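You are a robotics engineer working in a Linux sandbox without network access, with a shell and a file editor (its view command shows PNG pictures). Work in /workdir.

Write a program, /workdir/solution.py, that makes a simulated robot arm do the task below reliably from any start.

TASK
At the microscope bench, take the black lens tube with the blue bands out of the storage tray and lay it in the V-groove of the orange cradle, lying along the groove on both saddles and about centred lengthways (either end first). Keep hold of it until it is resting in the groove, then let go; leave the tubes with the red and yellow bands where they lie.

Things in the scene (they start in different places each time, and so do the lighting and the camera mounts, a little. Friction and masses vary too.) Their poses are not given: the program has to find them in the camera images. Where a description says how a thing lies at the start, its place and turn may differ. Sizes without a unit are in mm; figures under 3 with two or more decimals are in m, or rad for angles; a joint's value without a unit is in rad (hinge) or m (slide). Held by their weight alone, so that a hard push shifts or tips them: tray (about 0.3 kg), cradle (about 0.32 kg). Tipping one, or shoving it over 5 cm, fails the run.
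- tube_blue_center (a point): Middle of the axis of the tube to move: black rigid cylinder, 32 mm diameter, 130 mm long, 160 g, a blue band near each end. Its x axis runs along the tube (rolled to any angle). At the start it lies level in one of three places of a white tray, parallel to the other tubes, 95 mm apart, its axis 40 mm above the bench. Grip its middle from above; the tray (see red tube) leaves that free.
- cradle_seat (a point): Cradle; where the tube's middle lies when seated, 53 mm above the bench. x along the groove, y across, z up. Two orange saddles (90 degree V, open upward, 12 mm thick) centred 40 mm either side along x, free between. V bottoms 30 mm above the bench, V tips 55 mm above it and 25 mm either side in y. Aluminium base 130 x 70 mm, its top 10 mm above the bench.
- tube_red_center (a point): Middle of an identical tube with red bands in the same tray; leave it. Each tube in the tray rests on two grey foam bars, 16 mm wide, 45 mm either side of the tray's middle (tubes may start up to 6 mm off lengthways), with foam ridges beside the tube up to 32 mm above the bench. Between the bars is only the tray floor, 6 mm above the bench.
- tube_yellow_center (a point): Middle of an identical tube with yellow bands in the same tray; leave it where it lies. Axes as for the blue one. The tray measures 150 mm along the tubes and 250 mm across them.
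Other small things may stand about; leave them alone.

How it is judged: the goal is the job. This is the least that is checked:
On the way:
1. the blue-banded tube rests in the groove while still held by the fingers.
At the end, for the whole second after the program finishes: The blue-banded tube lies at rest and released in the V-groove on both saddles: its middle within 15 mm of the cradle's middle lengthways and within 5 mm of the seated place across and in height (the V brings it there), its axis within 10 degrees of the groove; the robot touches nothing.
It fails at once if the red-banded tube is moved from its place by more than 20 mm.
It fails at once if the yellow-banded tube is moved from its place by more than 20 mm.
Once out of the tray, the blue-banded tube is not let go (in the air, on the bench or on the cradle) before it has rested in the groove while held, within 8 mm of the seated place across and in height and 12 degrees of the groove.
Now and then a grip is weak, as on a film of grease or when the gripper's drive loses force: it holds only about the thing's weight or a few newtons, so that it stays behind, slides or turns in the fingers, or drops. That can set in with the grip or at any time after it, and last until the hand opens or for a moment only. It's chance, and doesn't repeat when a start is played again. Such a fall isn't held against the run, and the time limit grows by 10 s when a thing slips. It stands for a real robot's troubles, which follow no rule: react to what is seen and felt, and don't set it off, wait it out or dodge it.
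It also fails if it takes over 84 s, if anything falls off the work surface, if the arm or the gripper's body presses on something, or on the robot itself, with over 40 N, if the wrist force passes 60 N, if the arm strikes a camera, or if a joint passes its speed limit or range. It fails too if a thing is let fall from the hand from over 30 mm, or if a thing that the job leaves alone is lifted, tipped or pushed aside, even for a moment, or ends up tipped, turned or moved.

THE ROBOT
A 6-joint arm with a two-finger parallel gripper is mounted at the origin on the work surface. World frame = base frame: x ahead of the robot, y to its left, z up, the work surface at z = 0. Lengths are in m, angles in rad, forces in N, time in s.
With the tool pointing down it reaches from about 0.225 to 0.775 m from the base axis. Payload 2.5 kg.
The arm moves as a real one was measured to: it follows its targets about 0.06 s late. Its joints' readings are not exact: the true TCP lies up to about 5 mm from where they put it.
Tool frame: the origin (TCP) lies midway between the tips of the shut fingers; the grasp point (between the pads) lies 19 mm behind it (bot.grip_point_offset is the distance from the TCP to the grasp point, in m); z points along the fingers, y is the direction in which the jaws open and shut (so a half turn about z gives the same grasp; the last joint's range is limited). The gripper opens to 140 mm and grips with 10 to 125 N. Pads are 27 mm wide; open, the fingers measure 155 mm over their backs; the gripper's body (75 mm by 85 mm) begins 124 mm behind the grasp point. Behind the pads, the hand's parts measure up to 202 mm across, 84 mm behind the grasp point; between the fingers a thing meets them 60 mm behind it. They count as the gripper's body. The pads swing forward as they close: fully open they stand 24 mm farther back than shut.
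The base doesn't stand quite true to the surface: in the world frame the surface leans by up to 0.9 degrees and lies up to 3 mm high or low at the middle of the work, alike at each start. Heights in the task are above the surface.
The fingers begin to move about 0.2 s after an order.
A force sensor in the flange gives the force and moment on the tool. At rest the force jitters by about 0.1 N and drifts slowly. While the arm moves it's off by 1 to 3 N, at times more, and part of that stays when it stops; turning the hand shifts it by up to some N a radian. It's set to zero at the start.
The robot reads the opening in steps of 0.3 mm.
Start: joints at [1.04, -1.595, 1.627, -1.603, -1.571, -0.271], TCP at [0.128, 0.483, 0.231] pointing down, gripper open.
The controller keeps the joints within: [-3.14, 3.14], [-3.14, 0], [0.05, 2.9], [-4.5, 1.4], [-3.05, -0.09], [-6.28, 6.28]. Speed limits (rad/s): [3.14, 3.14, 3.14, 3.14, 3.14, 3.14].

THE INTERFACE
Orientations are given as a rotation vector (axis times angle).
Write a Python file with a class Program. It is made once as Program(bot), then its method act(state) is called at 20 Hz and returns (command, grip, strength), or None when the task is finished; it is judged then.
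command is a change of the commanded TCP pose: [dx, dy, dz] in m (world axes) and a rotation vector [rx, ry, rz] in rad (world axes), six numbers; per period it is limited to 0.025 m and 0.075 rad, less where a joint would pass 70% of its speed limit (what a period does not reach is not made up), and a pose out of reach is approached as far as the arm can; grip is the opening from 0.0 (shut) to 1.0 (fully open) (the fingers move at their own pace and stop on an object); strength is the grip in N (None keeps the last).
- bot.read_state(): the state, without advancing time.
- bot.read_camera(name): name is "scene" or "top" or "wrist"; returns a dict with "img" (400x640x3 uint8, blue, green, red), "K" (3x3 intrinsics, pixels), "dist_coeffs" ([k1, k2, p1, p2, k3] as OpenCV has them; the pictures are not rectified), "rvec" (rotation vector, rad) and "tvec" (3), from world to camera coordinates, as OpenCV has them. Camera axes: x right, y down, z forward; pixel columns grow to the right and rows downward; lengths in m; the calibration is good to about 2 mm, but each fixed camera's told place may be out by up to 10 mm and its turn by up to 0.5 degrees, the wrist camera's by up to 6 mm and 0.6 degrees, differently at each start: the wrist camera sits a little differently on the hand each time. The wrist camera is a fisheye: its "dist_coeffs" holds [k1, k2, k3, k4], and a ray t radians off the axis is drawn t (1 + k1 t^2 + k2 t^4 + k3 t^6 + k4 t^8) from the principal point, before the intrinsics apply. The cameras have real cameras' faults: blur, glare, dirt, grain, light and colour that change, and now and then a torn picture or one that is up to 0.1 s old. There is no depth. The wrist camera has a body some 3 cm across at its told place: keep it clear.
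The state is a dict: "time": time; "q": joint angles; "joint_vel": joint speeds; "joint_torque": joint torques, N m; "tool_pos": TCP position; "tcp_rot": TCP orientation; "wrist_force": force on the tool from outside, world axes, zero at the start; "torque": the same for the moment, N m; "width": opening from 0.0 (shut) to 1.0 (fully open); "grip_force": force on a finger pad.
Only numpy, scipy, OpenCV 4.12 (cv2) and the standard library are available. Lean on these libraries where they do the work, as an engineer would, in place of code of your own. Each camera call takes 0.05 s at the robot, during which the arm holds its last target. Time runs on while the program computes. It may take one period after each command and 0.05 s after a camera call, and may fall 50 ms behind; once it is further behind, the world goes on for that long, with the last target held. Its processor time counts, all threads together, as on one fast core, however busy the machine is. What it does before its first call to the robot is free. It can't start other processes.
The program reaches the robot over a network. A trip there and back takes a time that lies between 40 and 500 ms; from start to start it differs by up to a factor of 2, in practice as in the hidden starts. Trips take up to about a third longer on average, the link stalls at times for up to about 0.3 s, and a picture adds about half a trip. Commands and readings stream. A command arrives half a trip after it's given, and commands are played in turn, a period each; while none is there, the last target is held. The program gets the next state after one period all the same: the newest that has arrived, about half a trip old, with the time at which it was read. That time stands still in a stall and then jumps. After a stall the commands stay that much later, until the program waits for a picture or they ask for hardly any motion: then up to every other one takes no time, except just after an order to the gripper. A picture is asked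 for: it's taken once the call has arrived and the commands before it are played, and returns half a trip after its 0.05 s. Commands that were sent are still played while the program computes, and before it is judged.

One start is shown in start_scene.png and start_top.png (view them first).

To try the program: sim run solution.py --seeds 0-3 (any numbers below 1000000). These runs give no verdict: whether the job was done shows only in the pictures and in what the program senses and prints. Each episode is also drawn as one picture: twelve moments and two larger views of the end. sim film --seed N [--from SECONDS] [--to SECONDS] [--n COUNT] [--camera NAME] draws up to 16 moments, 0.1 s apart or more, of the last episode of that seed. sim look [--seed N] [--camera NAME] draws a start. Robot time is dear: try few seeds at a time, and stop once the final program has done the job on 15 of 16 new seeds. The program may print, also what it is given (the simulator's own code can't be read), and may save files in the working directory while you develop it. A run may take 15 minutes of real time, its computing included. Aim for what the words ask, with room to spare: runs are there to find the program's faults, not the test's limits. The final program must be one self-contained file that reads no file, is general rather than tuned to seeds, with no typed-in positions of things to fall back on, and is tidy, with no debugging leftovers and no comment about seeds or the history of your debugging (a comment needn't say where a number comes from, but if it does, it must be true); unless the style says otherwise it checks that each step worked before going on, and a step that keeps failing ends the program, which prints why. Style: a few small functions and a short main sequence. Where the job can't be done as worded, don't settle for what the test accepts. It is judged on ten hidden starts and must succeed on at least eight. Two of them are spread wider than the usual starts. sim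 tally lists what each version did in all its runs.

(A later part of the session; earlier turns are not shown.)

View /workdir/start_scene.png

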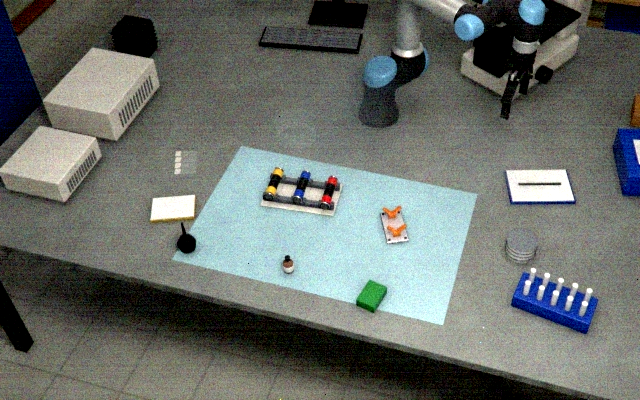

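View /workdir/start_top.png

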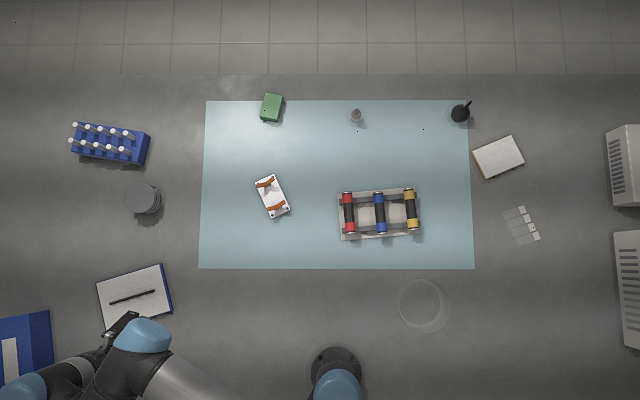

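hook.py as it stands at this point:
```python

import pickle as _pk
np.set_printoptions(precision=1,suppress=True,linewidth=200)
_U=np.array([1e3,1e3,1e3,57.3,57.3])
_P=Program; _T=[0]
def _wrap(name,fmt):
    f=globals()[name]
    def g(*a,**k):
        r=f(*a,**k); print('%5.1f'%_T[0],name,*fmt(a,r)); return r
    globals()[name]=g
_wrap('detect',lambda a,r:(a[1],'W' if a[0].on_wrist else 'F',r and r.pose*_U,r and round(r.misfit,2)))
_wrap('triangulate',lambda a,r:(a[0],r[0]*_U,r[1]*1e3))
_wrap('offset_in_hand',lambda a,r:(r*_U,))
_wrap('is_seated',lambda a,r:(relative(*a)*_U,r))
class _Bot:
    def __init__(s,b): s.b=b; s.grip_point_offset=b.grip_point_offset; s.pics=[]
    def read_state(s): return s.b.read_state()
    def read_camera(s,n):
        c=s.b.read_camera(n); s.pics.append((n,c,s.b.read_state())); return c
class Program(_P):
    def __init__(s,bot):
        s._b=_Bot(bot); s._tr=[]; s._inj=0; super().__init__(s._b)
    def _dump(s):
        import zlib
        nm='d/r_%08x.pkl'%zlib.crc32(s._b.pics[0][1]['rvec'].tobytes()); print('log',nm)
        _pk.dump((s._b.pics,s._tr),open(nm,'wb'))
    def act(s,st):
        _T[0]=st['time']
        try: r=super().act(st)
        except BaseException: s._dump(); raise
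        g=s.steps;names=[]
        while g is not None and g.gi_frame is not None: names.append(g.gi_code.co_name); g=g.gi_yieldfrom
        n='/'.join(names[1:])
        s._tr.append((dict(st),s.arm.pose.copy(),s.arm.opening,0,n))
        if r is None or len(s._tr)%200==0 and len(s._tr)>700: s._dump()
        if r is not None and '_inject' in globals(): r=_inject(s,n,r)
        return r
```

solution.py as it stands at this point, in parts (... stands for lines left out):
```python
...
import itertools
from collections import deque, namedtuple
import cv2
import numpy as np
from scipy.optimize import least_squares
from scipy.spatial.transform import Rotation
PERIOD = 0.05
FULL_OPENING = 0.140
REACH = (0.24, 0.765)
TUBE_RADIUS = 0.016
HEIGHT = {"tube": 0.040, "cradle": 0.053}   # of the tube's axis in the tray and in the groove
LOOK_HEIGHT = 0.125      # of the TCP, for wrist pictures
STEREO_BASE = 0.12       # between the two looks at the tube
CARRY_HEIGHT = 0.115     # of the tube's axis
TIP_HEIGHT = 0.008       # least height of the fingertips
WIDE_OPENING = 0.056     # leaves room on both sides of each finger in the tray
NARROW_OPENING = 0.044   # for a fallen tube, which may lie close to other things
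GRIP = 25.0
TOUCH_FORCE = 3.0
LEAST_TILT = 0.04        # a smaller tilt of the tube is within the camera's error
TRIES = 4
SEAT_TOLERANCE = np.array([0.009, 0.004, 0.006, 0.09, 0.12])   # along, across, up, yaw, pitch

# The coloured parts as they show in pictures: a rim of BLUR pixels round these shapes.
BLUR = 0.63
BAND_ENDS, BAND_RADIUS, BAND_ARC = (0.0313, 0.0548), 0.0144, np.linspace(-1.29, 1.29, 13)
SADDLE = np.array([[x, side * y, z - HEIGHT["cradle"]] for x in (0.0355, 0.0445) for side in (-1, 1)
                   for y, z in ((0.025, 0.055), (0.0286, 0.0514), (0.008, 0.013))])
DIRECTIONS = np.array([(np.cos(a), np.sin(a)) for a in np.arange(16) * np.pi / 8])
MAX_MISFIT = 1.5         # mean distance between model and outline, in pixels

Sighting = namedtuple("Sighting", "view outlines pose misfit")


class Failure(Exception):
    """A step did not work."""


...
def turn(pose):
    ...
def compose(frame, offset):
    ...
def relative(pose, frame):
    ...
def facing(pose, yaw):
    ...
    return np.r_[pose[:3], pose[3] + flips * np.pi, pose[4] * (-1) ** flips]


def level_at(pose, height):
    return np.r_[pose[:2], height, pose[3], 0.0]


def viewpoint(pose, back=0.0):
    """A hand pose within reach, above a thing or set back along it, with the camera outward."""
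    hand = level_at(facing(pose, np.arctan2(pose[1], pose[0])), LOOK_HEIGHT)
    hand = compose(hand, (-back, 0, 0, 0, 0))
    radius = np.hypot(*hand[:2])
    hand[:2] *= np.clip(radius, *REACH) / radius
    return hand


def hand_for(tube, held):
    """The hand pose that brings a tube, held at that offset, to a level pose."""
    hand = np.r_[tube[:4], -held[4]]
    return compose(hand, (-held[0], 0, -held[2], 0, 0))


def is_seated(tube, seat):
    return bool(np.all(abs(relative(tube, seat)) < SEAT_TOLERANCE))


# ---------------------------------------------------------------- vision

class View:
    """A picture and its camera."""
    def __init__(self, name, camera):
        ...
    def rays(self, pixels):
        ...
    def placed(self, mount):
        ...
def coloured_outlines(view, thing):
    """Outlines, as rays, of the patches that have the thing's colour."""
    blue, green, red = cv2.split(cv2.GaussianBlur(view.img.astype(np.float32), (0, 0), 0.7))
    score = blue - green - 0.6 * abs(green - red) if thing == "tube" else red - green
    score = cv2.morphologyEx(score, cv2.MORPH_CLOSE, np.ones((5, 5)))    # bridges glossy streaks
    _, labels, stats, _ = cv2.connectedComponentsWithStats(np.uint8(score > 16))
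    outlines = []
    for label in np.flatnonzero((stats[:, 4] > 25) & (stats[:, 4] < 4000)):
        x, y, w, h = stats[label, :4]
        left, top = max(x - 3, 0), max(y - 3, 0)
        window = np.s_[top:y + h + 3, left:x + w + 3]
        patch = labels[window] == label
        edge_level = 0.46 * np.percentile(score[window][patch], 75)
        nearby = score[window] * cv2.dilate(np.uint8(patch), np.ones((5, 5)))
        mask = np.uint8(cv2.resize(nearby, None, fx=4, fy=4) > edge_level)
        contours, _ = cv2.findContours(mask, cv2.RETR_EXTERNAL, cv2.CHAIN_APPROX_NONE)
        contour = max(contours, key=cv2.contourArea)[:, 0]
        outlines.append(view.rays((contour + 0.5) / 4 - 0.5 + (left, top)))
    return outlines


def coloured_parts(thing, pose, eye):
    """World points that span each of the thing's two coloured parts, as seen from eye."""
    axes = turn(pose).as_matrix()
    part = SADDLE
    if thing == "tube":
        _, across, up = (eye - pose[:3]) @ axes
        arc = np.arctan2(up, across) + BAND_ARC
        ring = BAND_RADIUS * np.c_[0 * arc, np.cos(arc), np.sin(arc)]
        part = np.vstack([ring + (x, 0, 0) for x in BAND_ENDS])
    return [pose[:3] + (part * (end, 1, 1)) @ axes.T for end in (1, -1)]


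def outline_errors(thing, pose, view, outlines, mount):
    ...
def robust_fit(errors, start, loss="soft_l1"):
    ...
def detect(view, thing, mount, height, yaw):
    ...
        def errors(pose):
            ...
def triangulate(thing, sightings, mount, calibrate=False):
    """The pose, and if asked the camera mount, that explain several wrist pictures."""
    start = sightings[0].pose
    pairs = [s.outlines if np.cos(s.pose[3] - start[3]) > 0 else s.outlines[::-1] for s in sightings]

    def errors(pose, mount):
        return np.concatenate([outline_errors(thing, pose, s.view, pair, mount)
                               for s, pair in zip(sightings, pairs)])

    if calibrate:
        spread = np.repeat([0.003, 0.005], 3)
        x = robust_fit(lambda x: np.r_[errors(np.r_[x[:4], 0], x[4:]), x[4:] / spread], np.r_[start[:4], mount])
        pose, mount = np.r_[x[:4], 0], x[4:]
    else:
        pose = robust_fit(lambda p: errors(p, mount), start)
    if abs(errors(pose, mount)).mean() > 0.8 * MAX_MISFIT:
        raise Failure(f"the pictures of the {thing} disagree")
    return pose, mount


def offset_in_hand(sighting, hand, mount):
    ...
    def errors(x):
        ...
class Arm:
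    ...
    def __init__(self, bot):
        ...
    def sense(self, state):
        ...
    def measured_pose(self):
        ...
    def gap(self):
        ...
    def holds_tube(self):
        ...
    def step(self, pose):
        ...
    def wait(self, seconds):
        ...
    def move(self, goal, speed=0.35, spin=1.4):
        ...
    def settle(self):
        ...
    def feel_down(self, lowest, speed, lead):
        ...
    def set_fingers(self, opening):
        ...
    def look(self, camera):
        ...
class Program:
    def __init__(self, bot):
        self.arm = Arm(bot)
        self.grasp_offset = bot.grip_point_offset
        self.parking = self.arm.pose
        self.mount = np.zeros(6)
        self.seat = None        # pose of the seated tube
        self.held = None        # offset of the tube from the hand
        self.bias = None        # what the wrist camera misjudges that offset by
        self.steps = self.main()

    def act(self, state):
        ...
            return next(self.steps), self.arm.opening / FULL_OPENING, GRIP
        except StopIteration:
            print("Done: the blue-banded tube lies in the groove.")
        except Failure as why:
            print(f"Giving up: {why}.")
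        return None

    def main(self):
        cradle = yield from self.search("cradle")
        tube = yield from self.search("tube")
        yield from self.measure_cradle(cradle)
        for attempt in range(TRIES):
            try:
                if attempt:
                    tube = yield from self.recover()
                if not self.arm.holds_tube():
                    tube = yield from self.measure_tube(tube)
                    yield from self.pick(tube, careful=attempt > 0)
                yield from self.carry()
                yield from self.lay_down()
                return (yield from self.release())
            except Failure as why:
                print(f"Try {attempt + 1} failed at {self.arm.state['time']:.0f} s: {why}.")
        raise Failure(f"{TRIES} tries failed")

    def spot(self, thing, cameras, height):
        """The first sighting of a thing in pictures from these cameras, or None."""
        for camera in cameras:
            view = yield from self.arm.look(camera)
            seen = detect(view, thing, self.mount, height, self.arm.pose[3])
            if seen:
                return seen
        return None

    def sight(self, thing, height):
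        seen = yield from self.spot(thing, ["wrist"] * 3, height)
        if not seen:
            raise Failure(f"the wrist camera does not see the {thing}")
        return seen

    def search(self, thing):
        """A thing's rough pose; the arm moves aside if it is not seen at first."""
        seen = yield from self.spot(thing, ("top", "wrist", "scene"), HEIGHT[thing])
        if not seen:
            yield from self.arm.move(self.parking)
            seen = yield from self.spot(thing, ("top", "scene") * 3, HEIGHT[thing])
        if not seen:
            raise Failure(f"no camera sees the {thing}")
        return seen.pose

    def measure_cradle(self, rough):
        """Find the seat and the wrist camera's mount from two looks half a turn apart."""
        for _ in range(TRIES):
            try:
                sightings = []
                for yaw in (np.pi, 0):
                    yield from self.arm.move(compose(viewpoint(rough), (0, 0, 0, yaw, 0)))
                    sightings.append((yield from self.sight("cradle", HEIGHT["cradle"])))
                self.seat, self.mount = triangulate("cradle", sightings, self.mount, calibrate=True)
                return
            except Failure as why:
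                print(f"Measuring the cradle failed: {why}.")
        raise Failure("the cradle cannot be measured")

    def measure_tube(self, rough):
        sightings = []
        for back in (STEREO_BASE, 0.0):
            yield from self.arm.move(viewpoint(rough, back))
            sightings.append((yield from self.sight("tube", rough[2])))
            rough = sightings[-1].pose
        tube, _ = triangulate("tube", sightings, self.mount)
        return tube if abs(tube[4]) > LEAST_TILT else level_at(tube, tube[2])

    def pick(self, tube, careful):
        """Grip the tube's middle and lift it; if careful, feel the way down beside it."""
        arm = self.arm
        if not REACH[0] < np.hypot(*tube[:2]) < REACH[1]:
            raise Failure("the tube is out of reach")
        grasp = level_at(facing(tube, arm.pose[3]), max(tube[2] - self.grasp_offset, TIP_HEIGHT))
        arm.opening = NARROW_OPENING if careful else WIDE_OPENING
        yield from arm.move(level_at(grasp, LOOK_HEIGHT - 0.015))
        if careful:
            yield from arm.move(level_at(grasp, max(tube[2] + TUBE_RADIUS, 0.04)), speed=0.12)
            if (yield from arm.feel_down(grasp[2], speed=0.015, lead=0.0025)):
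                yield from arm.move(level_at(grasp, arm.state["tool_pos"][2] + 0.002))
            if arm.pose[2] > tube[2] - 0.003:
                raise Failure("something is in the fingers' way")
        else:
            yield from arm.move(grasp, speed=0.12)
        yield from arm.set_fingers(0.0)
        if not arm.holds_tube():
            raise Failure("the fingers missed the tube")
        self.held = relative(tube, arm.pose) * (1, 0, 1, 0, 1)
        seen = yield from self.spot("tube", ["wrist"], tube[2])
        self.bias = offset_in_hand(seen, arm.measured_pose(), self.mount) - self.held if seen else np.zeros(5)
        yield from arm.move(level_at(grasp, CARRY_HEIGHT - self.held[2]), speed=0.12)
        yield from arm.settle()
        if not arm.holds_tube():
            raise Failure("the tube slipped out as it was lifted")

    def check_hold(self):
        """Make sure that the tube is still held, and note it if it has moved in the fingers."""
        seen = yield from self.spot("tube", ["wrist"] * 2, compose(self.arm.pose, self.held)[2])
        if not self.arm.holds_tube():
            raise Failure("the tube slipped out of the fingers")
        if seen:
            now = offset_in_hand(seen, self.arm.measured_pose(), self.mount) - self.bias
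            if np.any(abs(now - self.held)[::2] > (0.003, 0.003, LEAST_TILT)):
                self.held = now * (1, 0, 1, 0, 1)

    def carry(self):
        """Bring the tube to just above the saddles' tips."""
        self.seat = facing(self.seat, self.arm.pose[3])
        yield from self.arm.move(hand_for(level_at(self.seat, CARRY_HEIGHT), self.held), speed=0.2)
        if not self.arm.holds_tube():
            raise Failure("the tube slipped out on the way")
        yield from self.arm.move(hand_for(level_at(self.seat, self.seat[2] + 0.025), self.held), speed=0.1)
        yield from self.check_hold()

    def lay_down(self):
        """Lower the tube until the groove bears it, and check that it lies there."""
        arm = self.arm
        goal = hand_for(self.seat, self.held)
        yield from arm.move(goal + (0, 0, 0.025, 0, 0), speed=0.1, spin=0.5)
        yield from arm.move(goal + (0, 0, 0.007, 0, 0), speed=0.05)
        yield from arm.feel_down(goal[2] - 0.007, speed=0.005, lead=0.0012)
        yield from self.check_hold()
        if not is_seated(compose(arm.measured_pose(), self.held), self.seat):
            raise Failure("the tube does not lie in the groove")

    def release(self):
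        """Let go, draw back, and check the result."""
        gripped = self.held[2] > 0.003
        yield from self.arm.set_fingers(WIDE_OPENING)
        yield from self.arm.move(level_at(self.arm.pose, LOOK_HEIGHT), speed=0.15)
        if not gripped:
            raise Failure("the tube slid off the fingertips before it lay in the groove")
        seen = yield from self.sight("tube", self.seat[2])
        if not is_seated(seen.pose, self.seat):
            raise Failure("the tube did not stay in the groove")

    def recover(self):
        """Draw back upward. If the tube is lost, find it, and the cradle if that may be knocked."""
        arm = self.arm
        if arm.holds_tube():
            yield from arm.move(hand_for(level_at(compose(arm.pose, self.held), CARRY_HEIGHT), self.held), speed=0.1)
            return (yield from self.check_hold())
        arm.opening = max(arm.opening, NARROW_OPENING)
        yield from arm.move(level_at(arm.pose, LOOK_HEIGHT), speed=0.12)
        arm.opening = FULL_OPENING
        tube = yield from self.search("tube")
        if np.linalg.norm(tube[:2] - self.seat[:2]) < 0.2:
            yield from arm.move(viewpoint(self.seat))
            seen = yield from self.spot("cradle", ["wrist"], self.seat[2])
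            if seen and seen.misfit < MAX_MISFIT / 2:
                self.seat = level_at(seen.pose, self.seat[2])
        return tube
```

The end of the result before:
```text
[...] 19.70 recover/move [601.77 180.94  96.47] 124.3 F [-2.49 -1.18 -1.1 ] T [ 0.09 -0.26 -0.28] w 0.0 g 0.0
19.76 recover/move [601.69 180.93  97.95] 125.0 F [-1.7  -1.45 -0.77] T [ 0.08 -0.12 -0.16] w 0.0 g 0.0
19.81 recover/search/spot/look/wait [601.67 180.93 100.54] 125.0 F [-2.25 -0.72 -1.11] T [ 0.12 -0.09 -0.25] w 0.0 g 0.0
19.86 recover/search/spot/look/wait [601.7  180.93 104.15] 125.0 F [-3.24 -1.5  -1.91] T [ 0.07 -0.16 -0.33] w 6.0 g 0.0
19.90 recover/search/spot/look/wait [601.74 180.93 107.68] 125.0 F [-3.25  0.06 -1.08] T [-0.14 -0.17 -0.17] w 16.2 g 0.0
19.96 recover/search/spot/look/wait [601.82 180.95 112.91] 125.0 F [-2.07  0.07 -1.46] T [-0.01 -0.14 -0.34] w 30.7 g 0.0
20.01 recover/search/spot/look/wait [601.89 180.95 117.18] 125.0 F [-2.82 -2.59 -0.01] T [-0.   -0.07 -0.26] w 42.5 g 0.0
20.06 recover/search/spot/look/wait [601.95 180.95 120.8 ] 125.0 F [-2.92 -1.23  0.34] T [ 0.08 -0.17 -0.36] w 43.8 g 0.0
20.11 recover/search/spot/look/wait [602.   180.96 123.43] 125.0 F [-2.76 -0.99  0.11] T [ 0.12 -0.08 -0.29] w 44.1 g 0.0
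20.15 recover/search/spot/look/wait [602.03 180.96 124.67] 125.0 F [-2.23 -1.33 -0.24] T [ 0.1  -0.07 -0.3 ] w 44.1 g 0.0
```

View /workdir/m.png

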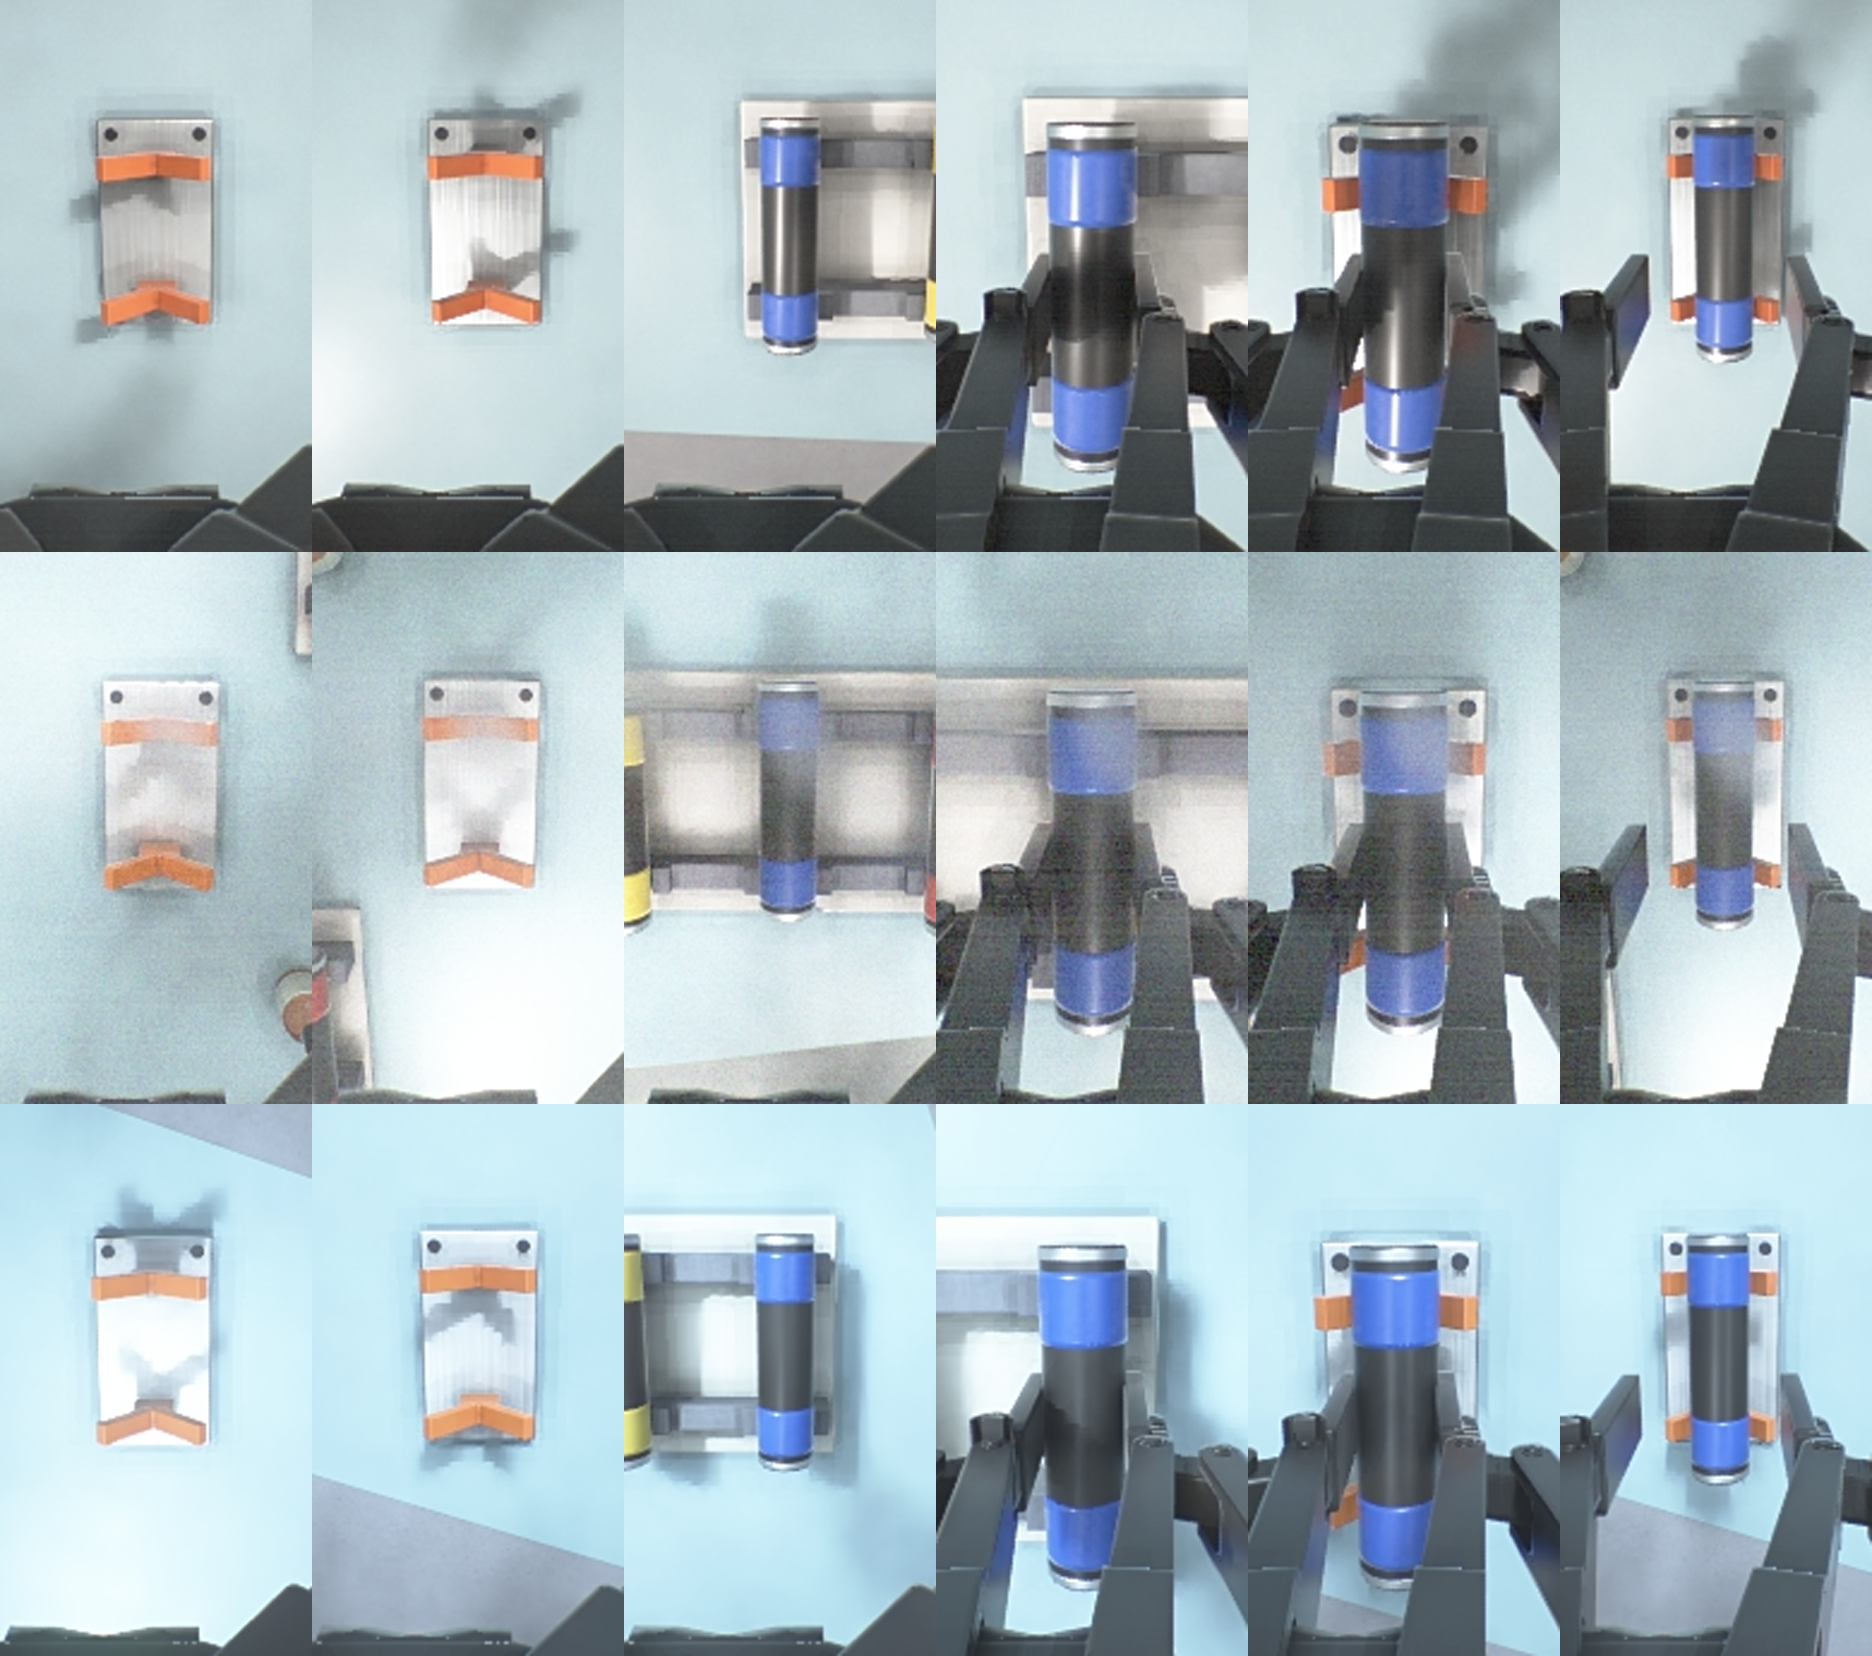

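```bash
cd /workdir; python3 - <<'E'
s=open('solution.py').read()
def rep(a,b):
    global s
    assert s.count(a)==1,a
    s=s.replace(a,b)
rep("""        contour = max(contours, key=cv2.contourArea)[:, 0]
        outlines.append(view.rays((contour + 0.5) / 4 - 0.5 + (left, top)))
""","""        least = 0.2 * max(map(cv2.contourArea, contours))
        points = np.vstack([c for c in contours if cv2.contourArea(c) >= least])
        outlines.append(view.rays((points + 0.5) / 4 - 0.5 + (left, top)))
""")
rep("""        arc = np.arctan2(up, across) + BAND_ARC
        ring = BAND_RADIUS * np.c_[0 * arc, np.cos(arc), np.sin(arc)]
        part = np.vstack([ring + (x, 0, 0) for x in BAND_ENDS])
""","""        part = Rotation.from_euler("x", np.arctan2(-across, up)).apply(BAND)
""")
rep("""BAND_ENDS, BAND_RADIUS, BAND_ARC = (0.0313, 0.0548), 0.0144, np.linspace(-1.29, 1.29, 13)
""","""BAND = np.array([[x, 0.0144 * np.sin(a), TUBE_RADIUS - 0.0144 * (1 - np.cos(a))]     # seen from +z
                 for x in (0.0313, 0.0548) for a in np.linspace(-1.29, 1.29, 13)])
""")
rep("[0.009, 0.004, 0.006, 0.09, 0.12]","[0.009, 0.004, 0.0065, 0.09, 0.12]")
rep("""def viewpoint(pose, back=0.0):
    \"\"\"A hand pose within reach, above a thing or set back along it, with the camera outward.\"\"\"
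    hand = level_at(facing(pose, np.arctan2(pose[1], pose[0])), LOOK_HEIGHT)
    hand = compose(hand, (-back, 0, 0, 0, 0))
    radius = np.hypot(*hand[:2])
    hand[:2] *= np.clip(radius, *REACH) / radius
    return hand
""","""def above(pose):
    \"\"\"The hand pose for looking at a thing, with the camera on the side away from the base.\"\"\"
    return level_at(facing(pose, np.arctan2(pose[1], pose[0])), LOOK_HEIGHT)


def within_reach(hand):
    radius = np.hypot(*hand[:2])
    return np.r_[hand[:2] * np.clip(radius, *REACH) / radius, hand[2:]]
""")
rep("""def is_seated(tube, seat):
    return bool(np.all(abs(relative(tube, seat)) < SEAT_TOLERANCE))
""","""def lies_at(tube, place, slack=1.0):
    return bool(np.all(abs(relative(tube, place)) < slack * TOLERANCE))
""")
rep("SEAT_TOLERANCE = ","TOLERANCE = ")
i=s.index("    def main(self):")
s=s[:i]+'''    def main(self):
        cradle = yield from self.search("cradle")
        tube = yield from self.search("tube")
        yield from self.measure_cradle(cradle)
        for attempt in range(TRIES):
            try:
                if attempt:
                    tube = yield from self.recover()
                if not self.arm.holds_tube():
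                    tube = yield from self.measure_tube(tube)
                    yield from self.pick(tube)
                yield from self.carry()
                yield from self.lay_down()
                return (yield from self.release())
            except Failure as why:
                print(f"Try {attempt + 1} failed at {self.arm.state['time']:.0f} s: {why}.")
        raise Failure(f"{TRIES} tries failed")

    def spot(self, thing, cameras, height):
        """The first sighting of a thing in pictures from these cameras, or None."""
        for camera in cameras:
            view = yield from self.arm.look(camera)
            seen = detect(view, thing, self.mount, height, self.arm.pose[3])
            if seen:
                return seen
        return None

    def search(self, thing):
        """A thing's rough pose: seen from where the arm is, from high up, or with the arm aside."""
        overview = np.array([np.mean(REACH) - STEREO_BASE, 0, 0.3, 0, 0])
        for hand, cameras in ((self.arm.pose, ("top", "wrist", "top", "scene")), (overview, ("wrist",) * 2),
                              (self.parking, ("top", "scene") * 2)):
            yield from self.arm.move(hand)
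            seen = yield from self.spot(thing, cameras, HEIGHT[thing])
            if seen:
                return seen.pose
        raise Failure(f"no camera sees the {thing}")

    def sight(self, thing, hand, height):
        """A close sighting from a hand pose, or from near it if glare or dirt is in the way."""
        for along, across in ((0, 0), (-0.045, 0.02), (-0.07, -0.04)):
            yield from self.arm.move(within_reach(compose(hand, (along, across, 0, 0, 0))))
            seen = yield from self.spot(thing, ["wrist"], height)
            if seen and seen.misfit < GOOD_MISFIT:
                return seen
        raise Failure(f"the wrist camera does not see the {thing}")

    def measure_cradle(self, rough):
        """Find the seat and the wrist camera's mount from two looks half a turn apart."""
        for _ in range(TRIES):
            try:
                first = yield from self.sight("cradle", above(rough) + (0, 0, 0, np.pi, 0), HEIGHT["cradle"])
                second = yield from self.sight("cradle", above(rough), HEIGHT["cradle"])
                self.seat, self.mount = triangulate("cradle", (first, second), self.mount, calibrate=True)
                return
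            except Failure as why:
                print(f"Measuring the cradle failed: {why}.")
                rough = yield from self.search("cradle")
        raise Failure("the cradle cannot be measured")

    def measure_tube(self, rough):
        """The tube's pose from two looks along it."""
        first = yield from self.sight("tube", compose(above(rough), (-STEREO_BASE, 0, 0, 0, 0)), rough[2])
        hand = level_at(facing(first.pose, self.arm.pose[3]), LOOK_HEIGHT)
        second = yield from self.sight("tube", hand, first.pose[2])
        tube, _ = triangulate("tube", (first, second), self.mount)
        return tube if abs(tube[4]) > LEAST_TILT else level_at(tube, tube[2])

    def reach_for(self, tube, in_tray):
        """Bring the fingers down round the tube's middle; by feel if it has fallen somewhere."""
        arm = self.arm
        if not REACH[0] < np.hypot(*tube[:2]) < REACH[1]:
            raise Failure("the tube is out of reach")
        grasp = level_at(facing(tube, arm.pose[3]), max(tube[2] - self.grasp_offset, TIP_HEIGHT))
        arm.opening = WIDE_OPENING if in_tray else NARROW_OPENING
        yield from arm.move(level_at(grasp, LOOK_HEIGHT - 0.015))
        if in_tray:
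            return (yield from arm.move(grasp, speed=0.12))
        yield from arm.move(level_at(grasp, max(tube[2] + TUBE_RADIUS, HEIGHT["tube"])), speed=0.12)
        if (yield from arm.feel_down(grasp[2], speed=0.02, lead=0.0025)):
            yield from arm.move(level_at(grasp, arm.state["tool_pos"][2] + 0.002))
        if arm.pose[2] > tube[2] - 0.003:
            raise Failure("something is in the fingers' way")

    def pick(self, tube):
        """Grip the tube, note how it looks in the hand, and lift it."""
        arm = self.arm
        if self.slot is None:
            self.slot = tube
        in_tray = lies_at(tube, self.slot)
        yield from self.reach_for(tube, in_tray)
        yield from arm.set_fingers(0.0)
        if not arm.holds_tube():
            raise Failure("the fingers missed the tube")
        self.held = relative(tube, arm.pose) * (1, 0, 1, 0, 1)
        seen = yield from self.spot("tube", ["wrist"], tube[2])
        self.bias = offset_in_hand(seen, arm.measured_pose(), self.mount) - self.held if seen else np.zeros(5)
        if in_tray and arm.state["grip_force"] < GRIP / 2:
            yield from arm.set_fingers(WIDE_OPENING)
            raise Failure("the grip is too weak to lift the tube")
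        yield from arm.move(level_at(arm.pose, CARRY_HEIGHT - self.held[2]), speed=0.12)
        yield from arm.settle()
        if not arm.holds_tube():
            raise Failure("the tube slipped out as it was lifted")

    def check_hold(self):
        """Make sure that the tube is still held, and note it if it has moved in the fingers."""
        seen = yield from self.spot("tube", ["wrist"] * 2, compose(self.arm.pose, self.held)[2])
        if not self.arm.holds_tube():
            raise Failure("the tube slipped out of the fingers")
        if seen:
            now = offset_in_hand(seen, self.arm.measured_pose(), self.mount) - self.bias
            if np.any(abs(now - self.held)[::2] > (0.003, 0.003, LEAST_TILT)):
                self.held = now * (1, 0, 1, 0, 1)

    def carry(self):
        """Bring the tube to just above the saddles' tips."""
        self.seat = facing(self.seat, self.arm.pose[3])
        yield from self.arm.move(hand_for(level_at(self.seat, CARRY_HEIGHT), self.held), speed=0.2)
        if not self.arm.holds_tube():
            raise Failure("the tube slipped out on the way")
        yield from self.arm.move(hand_for(level_at(self.seat, self.seat[2] + 0.025), self.held), speed=0.1)
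        yield from self.check_hold()

    def lay_down(self):
        """Lower the tube until the groove bears it, and check that it lies there."""
        arm = self.arm
        goal = hand_for(self.seat, self.held)
        yield from arm.move(goal + (0, 0, 0.025, 0, 0), speed=0.1, spin=0.5)
        yield from arm.move(goal + (0, 0, 0.008, 0, 0), speed=0.05)
        yield from arm.feel_down(goal[2] - 0.008, speed=0.005, lead=0.0012)
        yield from self.check_hold()
        if not lies_at(compose(arm.measured_pose(), self.held), self.seat):
            raise Failure("the tube does not lie in the groove")

    def release(self):
        """Let go, draw back, and check the result."""
        gripped = self.held[2] > 0.003
        yield from self.arm.set_fingers(WIDE_OPENING)
        yield from self.arm.move(level_at(self.arm.pose, LOOK_HEIGHT), speed=0.15)
        if not gripped:
            raise Failure("the tube slid off the fingertips before it lay in the groove")
        self.arm.opening = FULL_OPENING
        seen = yield from self.sight("tube", self.arm.pose, self.seat[2])
        if not lies_at(seen.pose, self.seat, slack=1.3):
            raise Failure("the tube did not stay in the groove")

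    def check_cradle(self):
        """Follow the cradle if it is seen to have been knocked; the look passes a held tube."""
        yield from self.arm.move(within_reach(compose(above(self.seat), (-STEREO_BASE, 0.06, 0, 0, 0))))
        seen = yield from self.spot("cradle", ["wrist"], self.seat[2])
        if seen and seen.misfit < GOOD_MISFIT and not lies_at(level_at(seen.pose, self.seat[2]), self.seat, slack=0.4):
            self.seat = level_at(seen.pose, self.seat[2])

    def recover(self):
        """Draw back upward and take stock. Returns the tube's rough pose if it is not held."""
        arm = self.arm
        holding = arm.holds_tube()
        if not holding:
            arm.opening = max(arm.opening, NARROW_OPENING)
        yield from arm.move(level_at(arm.pose, LOOK_HEIGHT), speed=0.12)
        if holding:
            yield from self.check_cradle()
            return (yield from self.check_hold())
        arm.opening = FULL_OPENING
        if np.linalg.norm(arm.pose[:2] - self.seat[:2]) < 0.1:
            yield from self.check_cradle()
        return (yield from self.search("tube"))
'''
rep("""MAX_MISFIT = 1.5         # mean distance between model and outline, in pixels
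""","""MAX_MISFIT = 1.5         # mean distance between model and outline, in pixels
GOOD_MISFIT = 0.9        # the same, for a picture to measure from
""")
rep("> 0.8 * MAX_MISFIT","> GOOD_MISFIT")
rep("""        self.seat = None        # pose of the seated tube
""","""        self.slot = None        # pose of the tube in the tray
        self.seat = None        # pose of the tube in the groove
""")
open('solution.py','w').write(s)
h=open('hook.py').read().replace("'is_seated',lambda a,r:(relative(*a)*_U,r)","'lies_at',lambda a,r:(relative(*a[:2])*_U,r)")
open('hook.py','w').write(h)
E
cat > sweep.py <<'E'

_ld=_P.lay_down
def _sweep(s):
    yield from _ld(s)
    a=s.arm;p0=a.pose
    for d in (0,.4,.8,1.2,.8,.4,0,-.4,-.8,-1.2,-1.6,-.8,0):
        yield from a.move(hand_for(compose(p0,s.held)*(1,1,1,1,0),s.held-(0,0,0,0,np.radians(d))))
        yield from a.wait(.7)
        w0=np.mean([np.r_[t[0]['wrist_force'],t[0]['torque']] for t in s._tr if t[4]=='_sweep/lay_down/feel_down'][:10],0)
        w=np.mean([np.r_[t[0]['wrist_force'],t[0]['torque']] for t in s._tr[-4:]],0)-w0
        F,M=turn(p0).inv().apply(w.reshape(2,3));print(d,F,M*1e3,'x',round((-M[1]-.24*F[0])/F[2]*1e3))
_P.lay_down=_sweep
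E
cat solution.py hook.py sweep.py > dev.py; sim run dev.py --seeds 6-7
```

```text
seed 6: ran (53.78 s)
  peaks (forces smoothed over 0.04 s; joint_speed as a share of its limit): {'wrist_N': 13.31, 'joint_speed': 0.5}
  printed:
      0.6 detect cradle F [608.8 -85.2  43.3  -8.6  -0.2] 0.36
      2.3 detect tube F [487.9 139.3  35.1  -7.4   0.1] 0.37
      6.8 detect cradle W [610.7 -86.6  55.5 170.4  -1. ] 0.23
     11.5 detect cradle W [607.1 -88.1  54.6  -9.8   2.5] 0.45
     11.5 triangulate cradle [608.7 -87.3  55.3 170.3   0. ] [-0.9 -1.3 -0.3  1.1 -0.4  0.1]
     14.3 detect tube W [491.2 137.2  44.5  -7.3   0.2] 0.36
     16.0 detect tube W [491.6 136.9  47.3  -6.9  -0.4] 0.58
     16.0 triangulate tube [491.1 137.1  45.1  -7.2   0.8] [-0.9 -1.3 -0.3  1.1 -0.4  0.1]
     16.0 lies_at [0. 0. 0. 0. 0.] True
     20.0 detect tube W [491.1 136.9  44.8  -6.3  -0.4] 0.63
     20.0 offset_in_hand [ 1.6 -0.4 22.1  0.  -2.8]
     25.4 detect tube W [608.8 -87.4  81.3  -9.9  -0.7] 0.45
     25.4 offset_in_hand [ 0.2 -0.1 20.   0.  -1. ]
     32.3 detect tube W [609.8 -87.9  57.   -9.6  -1. ] 0.34
     32.3 offset_in_hand [ 0.9 -0.3 21.2  0.  -1.4]
     32.3 lies_at [ 0.5 -0.  -0.1  0.  -0.1] True
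    0 [-3.1  1.2 14.2] [ 260.3 1000.1  -20.9] x -17
    0.4 [-3.1  1.6 13.6] [340.7 940.5 -11.4] x -15
    0.8 [-2.5  1.3 12.9] [323.8 741.3  -1.9] x -11
    1.2 [-2.3  0.9 12.5] [309.5 579.    8.6] x -3
    0.8 [-2.2  0.7 13. ] [231.4 591.    5.4] x -5
    0.4 [-2.1  0.7 13.6] [235.  748.5   5. ] x -18
    0 [-2.1  0.4 13.7] [245.1 908.2  24.6] x -29
    -0.4 [-1.9  0.5 13.6] [ 261.8 1051.1   36.5] x -43
    -0.8 [-2.1  0.7 14.3] [ 266.6 1195.9   38.8] x -48
    -1.2 [-2.3  0.8 14.9] [ 260.7 1354.9   38.7] x -54
    -1.6 [-1.8  0.8 14. ] [ 261.5 1088.4  -44.1] x -47
    log d/r_a70a83e6.pkl
    -0.8 [-1.6  1.  12.9] [330.7 928.4 -29.3] x -42
    0 [-1.9  1.9 12.6] [327.6 630.4 -70.7] x -13
     51.4 detect tube W [610.3 -88.7  61.  -10.3  -3.2] 0.39
     51.4 lies_at [ 1.8 -1.1  5.7 -0.6 -3.2] True
    Done: the blue-banded tube lies in the groove.
    log d/r_a70a83e6.pkl
seed 7: ran (52.03 s, 0.29 s of it while the program computed)
  peaks (forces smoothed over 0.04 s; joint_speed as a share of its limit): {'wrist_N': 13.73, 'joint_speed': 0.6}
  printed:
      0.7 detect cradle F [427.3 271.2  41.   18.4  -0.6] 0.46
      2.1 detect tube F [ 530.7 -306.2   33.5  159.4   -0.1] 0.49
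      5.5 detect cradle W [434.  267.   50.7 198.9   4.3] 0.36
     10.0 detect cradle W [427.7 268.4  54.3  18.7   0.8] 0.18
     10.0 triangulate cradle [430.6 267.7  53.2 198.7   0. ] [ 1.3 -0.5 -0.1  7.7  0.7 -0.1]
     13.3 detect tube W [ 526.5 -308.    40.2  -20.6    0.6] 0.5
     14.9 detect tube W [ 527.6 -309.1   41.4  -21.    -1.1] 0.35
     14.9 triangulate tube [ 526.9 -308.4   38.6  -20.8    0.3] [ 1.3 -0.5 -0.1  7.7  0.7 -0.1]
     14.9 lies_at [0. 0. 0. 0. 0.] True
     18.5 detect tube W [ 528.8 -307.7   41.6  -22.    -2.7] 0.61
     18.5 offset_in_hand [ 1.7  0.8 22.7  0.  -3.2]
     26.4 detect tube W [431.8 269.   81.3  17.5  -2.7] 0.65
     26.4 offset_in_hand [ 1.9  0.2 22.7  0.  -3. ]
     31.1 detect tube W [432.4 269.3  58.9  17.5  -3.1] 0.66
     31.1 offset_in_hand [ 1.8  0.3 22.7  0.  -3.2]
     31.1 lies_at [ 0.6  0.   2.5  0.  -0.1] True
    0 [-3.4  0.5 14.2] [ 99.2 898.5   9.4] x -6
    0.4 [-3.1 -0.3 13.8] [-14.6 793.    2.1] x -4
    0.8 [-3.6 -0.4 13.5] [-30.8 712.8  11.9] x 11
    1.2 [-3.1 -0.7 13.1] [-26.8 569.2   1.6] x 14
    0.8 [-2.5 -0.9 13.2] [-68.  582.2  -8. ] x 2
    0.4 [-2.7 -0.8 13.6] [-49.  677.1  -3. ] x -2
    0 [-2.9 -0.6 14.4] [-36.1 760.3  -1.7] x -4
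    -0.4 [-2.8 -0.9 14.3] [-37.8 857.2  -5.5] x -12
    -0.8 [-3.  -1.  13.8] [-49.2 956.7  -5.6] x -18
    -1.2 [-3.3 -0.2 14.2] [ -28.  1024.1   -4.5] x -17
    -1.6 [-3.1 -0.4 14.6] [ -29.4 1135.9   -9. ] x -27
    log d/r_eb3d03ea.pkl
    -0.8 [-2.7 -0.3 14.4] [ -1.7 992.7  -5.8] x -24
    0 [-2.9 -0.3 13.1] [-14.7 812.8  -0.8] x -8
     49.8 detect tube W [432.7 267.6  58.1  18.9  -1.5] 0.31
     49.8 lies_at [ 1.9 -0.8  4.9  0.2 -1.5] True
    Done: the blue-banded tube lies in the groove.
    log d/r_eb3d03ea.pkl
seed 6 drawn, picture: /workdir/pics/film_14_6.png
seed 7 drawn, picture: /workdir/pics/film_14_7.png
2 run
```

```bash
cd /workdir; sed -i 's/LEAST_TILT = 0.04 /LEAST_TILT = 0.05 /' solution.py
cat > inj.py <<'E'

def _inject(s,n,r):
    if s._inj==0 and n=='carry/move':
        a=np.linalg.norm(s.arm.pose[:2]-s.slot[:2]);b=np.linalg.norm(s.arm.pose[:2]-s.seat[:2])
        if (a/(a+b)>=FRAC if FRAC<1 else b<.002 and s.arm.pose[2]<.075): s._inj=1; print('INJECT',_T[0],s.arm.pose*_U)
    if 0<s._inj<9:
        s._inj+=1; return r[0],.3,r[2]
    return r
E
for c in "8 0.2" "9 0.6" "10 0.9" "11 1"; do set -- $c; (cat solution.py hook.py inj.py; echo FRAC=$2) > dev.py; sim run dev.py --seeds $1; done
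```

```text
seed 8: ran (61.31 s, 0.06 s of it while the program computed)
  peaks (forces smoothed over 0.04 s; joint_speed as a share of its limit): {'wrist_N': 11.06, 'joint_speed': 0.48}
  printed:
      0.6 detect cradle F [ 640.4 -116.4   41.3   -7.1   -0.7] 0.41
      2.2 detect tube F [422.  161.3  33.5   8.6   0. ] 0.55
      7.0 detect cradle W [ 639.7 -116.4   50.2  172.5   -0.9] 0.21
     11.7 detect cradle W [ 634.1 -112.3   48.8   -7.6    2.2] 0.21
     11.7 triangulate cradle [ 636.8 -114.3   49.4  172.5    0. ] [ 1.5 -2.2 -0.4  2.6  0.7 -0.1]
     14.8 detect tube W [421.2 160.4  41.4   8.2  -0.1] 0.34
     16.5 detect tube W [421.3 160.9  42.7   8.2  -0.2] 0.36
     16.5 triangulate tube [421.1 160.6  41.9   8.2   0.2] [ 1.5 -2.2 -0.4  2.6  0.7 -0.1]
     16.5 lies_at [0. 0. 0. 0. 0.] True
     20.3 detect tube W [422.4 161.2  46.1   6.9  -2.5] 0.98
     20.3 offset_in_hand [ 1.7 -0.6 24.4  0.  -2.8]
    INJECT 23.7083 [468.1 100.7  96.2   4.8   0. ]
    Try 1 failed at 26 s: the tube slipped out on the way.
     27.2 detect cradle W [ 637.5 -114.3   53.5   -7.8    1.4] 0.21
     27.2 lies_at [ 0.7  0.2  0.  -0.3  0. ] True
     28.8 detect tube F [649.6  68.8  18.5 -20.6   0.3] 0.64
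     30.6 detect tube W [649.7  68.7  15.6 -21.3   0.3] 0.47
     32.3 detect tube W [649.2  69.2  15.  -20.9   0.3] 0.33
     32.3 triangulate tube [649.5  68.8  16.2 -21.1   0.6] [ 1.5 -2.2 -0.4  2.6  0.7 -0.1]
     32.3 lies_at [ 213.  -123.5  -25.7  -29.3    0. ] False
     44.6 detect tube W [648.6  69.   15.6 -21.9  -0. ] 0.6
     44.6 offset_in_hand [-1.1 -0.6  7.5  0.   0.6]
    log d/r_a764d76f.pkl
     49.9 detect tube W [ 636.6 -114.2   75.9   -8.4   -1.2] 0.51
     49.9 offset_in_hand [-0.1 -0.4 10.5  0.  -0.9]
     55.6 detect tube W [ 636.9 -114.3   52.7   -8.6   -0.9] 0.46
     55.6 offset_in_hand [-0.4 -0.2  9.5  0.  -0.1]
     55.6 lies_at [ 0.4 -0.1  2.2  0.  -0.1] True
     59.0 detect tube W [ 635.8 -115.5   50.2   -7.9    0.2] 0.27
     59.0 lies_at [-0.8 -1.3  0.8 -0.4  0.2] True
    Done: the blue-banded tube lies in the groove.
    log d/r_a764d76f.pkl
seed 8 drawn, picture: /workdir/pics/film_15_8.png
1 run
seed 9: ran (57.83 s, 0.12 s of it while the program computed)
  peaks (forces smoothed over 0.04 s; joint_speed as a share of its limit): {'wrist_N': 14.77, 'joint_speed': 0.6}
  printed:
      0.6 detect cradle F [491.6 266.1  45.6  23.4  -0.1] 0.32
      2.2 detect tube F [ 651.5 -210.8   31.4  164.4   -0.6] 0.4
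      5.8 detect cradle W [480.9 259.   54.5 204.6  -0.4] 0.2
     10.3 detect cradle W [482.6 254.5  54.2  23.8   0.2] 0.16
     10.3 triangulate cradle [481.7 256.7  54.4 204.2   0. ] [-1.9 -0.1 -0.  -0.3 -1.6 -0. ]
     13.4 detect tube W [ 639.1 -218.    38.8  -15.1    0.2] 0.31
     14.9 detect tube W [ 639.3 -217.9   37.7  -15.     0.2] 0.38
     14.9 triangulate tube [ 639.3 -218.    38.1  -15.1    0.2] [-1.9 -0.1 -0.  -0.3 -1.6 -0. ]
     14.9 lies_at [0. 0. 0. 0. 0.] True
     18.6 detect tube W [ 640.7 -218.    43.   -15.5   -3.1] 0.33
     18.6 offset_in_hand [ 1.5  0.4 24.2  0.  -3.7]
    INJECT 23.3417 [543.4  70.8  96.2   8.8   0. ]
    Try 1 failed at 25 s: the tube slipped out on the way.
     26.6 detect cradle W [481.5 258.5  61.1  23.8   1.7] 0.34
     26.6 lies_at [ 0.5  1.7  0.  -0.4  0. ] False
     28.1 detect tube F [509.  209.   25.4  16.4   0.4] 0.45
     29.6 detect tube W [499.2 201.7  19.7  16.2   0.2] 0.59
     31.2 detect tube W [499.1 201.5  17.8  16.3   0.2] 0.54
     31.2 triangulate tube [499.3 201.6  18.9  16.2  -0.1] [-1.9 -0.1 -0.  -0.3 -1.6 -0. ]
     31.2 lies_at [-244.4  368.7  -19.1   31.3    0. ] False
     42.7 detect tube W [498.7 202.5  19.2  16.2  -0.6] 1.1
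     42.7 offset_in_hand [-0.2  1.1  8.3  0.  -1.3]
     46.8 detect tube W [480.7 259.5  79.8  23.3  -0.7] 0.65
     46.8 offset_in_hand [-0.1  1.1  8.9  0.  -1.2]
    log d/r_791e0488.pkl
     52.5 detect tube W [481.1 259.8  56.5  23.3  -0.8] 0.54
     52.5 offset_in_hand [-0.2  1.4  8.7  0.  -1.1]
     52.5 lies_at [ 0.5 -0.1  1.6  0.  -0.1] True
     55.6 detect tube W [481.8 259.1  55.6  23.8  -0.2] 0.41
     55.6 lies_at [ 0.5  0.4  1.1 -0.  -0.2] True
    Done: the blue-banded tube lies in the groove.
    log d/r_791e0488.pkl
seed 9 drawn, picture: /workdir/pics/film_16_9.png
1 run
seed 10: stopped at 25.68 s: the force at the wrist passed 60 N (25.68 s, 0.1 s of it while the program computed)
  peaks (forces smoothed over 0.04 s; joint_speed as a share of its limit): {'wrist_N': 60.99, 'joint_speed': 0.63}
  printed:
      0.7 detect cradle F [ 481.5 -256.3   28.7   19.3   -0.1] 0.63
      2.2 detect tube F [522.2  58.9  34.7 143.4  -0.1] 0.41
      6.9 detect cradle W [ 485.3 -261.    47.5  199.7   -1.3] 0.18
     11.5 detect cradle W [ 474.3 -254.6   48.3   19.7    0.8] 0.16
     11.5 triangulate cradle [ 479.6 -257.9   47.   199.8    0. ] [ 4.2 -3.7 -0.4  1.6  1.9  0. ]
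     14.4 detect tube W [522.6  54.9  37.4 -36.1   0.4] 0.43
     16.0 detect tube W [522.4  53.9  37.1 -36.2  -0.6] 0.26
     16.0 triangulate tube [522.5  54.4  36.6 -36.2  -0.4] [ 4.2 -3.7 -0.4  1.6  1.9  0. ]
     16.0 lies_at [0. 0. 0. 0. 0.] True
     19.7 detect tube W [523.2  54.7  38.6 -37.7  -2.7] 0.8
     19.7 offset_in_hand [ 0.6 -0.2 20.9  0.  -2.9]
    INJECT 24.15 [ 483.7 -228.1   96.2   14.4    0. ]
seed 10 drawn, picture: /workdir/pics/film_17_10.png
1 run
seed 11: ran (70.2 s, 0.26 s of it while the program computed)
  peaks (forces smoothed over 0.04 s; joint_speed as a share of its limit): {'wrist_N': 18.37, 'joint_speed': 0.62}
  printed:
      0.6 detect cradle F [ 376.8 -213.    37.6  159.     0.1] 0.51
      2.2 detect tube F [503.3 170.4  32.7 163.1  -0.1] 0.56
      6.7 detect cradle W [ 390.3 -213.7   49.5  158.7   -1.3] 0.18
     11.4 detect cradle W [ 377.4 -214.1   47.4  -21.5    2.1] 0.31
     11.4 triangulate cradle [ 383.8 -213.9   47.4  158.6    0. ] [-2.1 -5.4 -0.5  2.2 -1.3  0.1]
     14.4 detect tube W [514.7 165.6  39.  -17.5   0.8] 0.58
     16.1 detect tube W [515.1 165.3  39.2 -17.3  -0.7] 0.45
     16.1 triangulate tube [514.8 165.5  38.2 -17.4  -0.1] [-2.1 -5.4 -0.5  2.2 -1.3  0.1]
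     16.1 lies_at [0. 0. 0. 0. 0.] True
     19.9 detect tube W [515.9 165.2  41.1 -17.8  -2.6] 0.41
     19.9 offset_in_hand [ 1.2 -0.2 22.2  0.  -3.2]
    INJECT 26.0167 [ 383.8 -213.9   74.9  -21.4    0. ]
     26.8 detect tube W [ 384.6 -214.5   52.2  -22.    -1.9] 0.35
     26.8 offset_in_hand [ 1.2 -0.3 -0.6  0.  -2.5]
     32.6 detect tube W [ 384.8 -214.8   51.7  -22.    -1.7] 0.4
     32.6 offset_in_hand [ 1.1 -0.3 -0.3  0.  -1.9]
     32.6 lies_at [ 0.6 -0.3  2.1  0.  -0.1] True
    Try 1 failed at 35 s: the tube slid off the fingertips before it lay in the groove.
     36.5 detect cradle W None None
     38.1 detect tube F [ 376.9 -215.4   35.7  -21.9    0.1] 0.42
     39.7 detect tube W [ 382.7 -214.8   48.4  -22.2   -0. ] 0.4
     41.4 detect tube W [ 384.  -215.5   51.1  -22.1   -1. ] 0.38
     41.4 triangulate tube [ 383.  -214.9   47.7  -22.1    0.1] [-2.1 -5.4 -0.5  2.2 -1.3  0.1]
     41.4 lies_at [ -11.9 -402.4    9.5   -4.7    0. ] False
    log d/r_af7c297b.pkl
     53.6 detect tube W [ 384.7 -215.4   51.3  -22.    -1.3] 0.42
     53.6 offset_in_hand [ 2.   0.2 23.2  0.  -2. ]
     57.6 detect tube W [ 385.6 -214.4   76.5  -21.2   -1.5] 0.35
     57.6 offset_in_hand [ 2.3  0.2 23.8  0.  -2.3]
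    log d/r_af7c297b.pkl
     64.3 detect tube W [ 386.1 -214.9   51.2  -21.3   -1.4] 0.39
     64.3 offset_in_hand [ 2.1  0.3 23.4  0.  -2. ]
     64.3 lies_at [ 0.7 -0.4  0.1  0.  -0.1] True
     67.8 detect tube W [ 384.9 -216.1   50.8  -21.3   -0.9] 0.4
     67.8 lies_at [ 1.8 -1.6  3.4  0.1 -0.9] True
    Done: the blue-banded tube lies in the groove.
    log d/r_af7c297b.pkl
seed 11 drawn, picture: /workdir/pics/film_18_11.png
1 run
```

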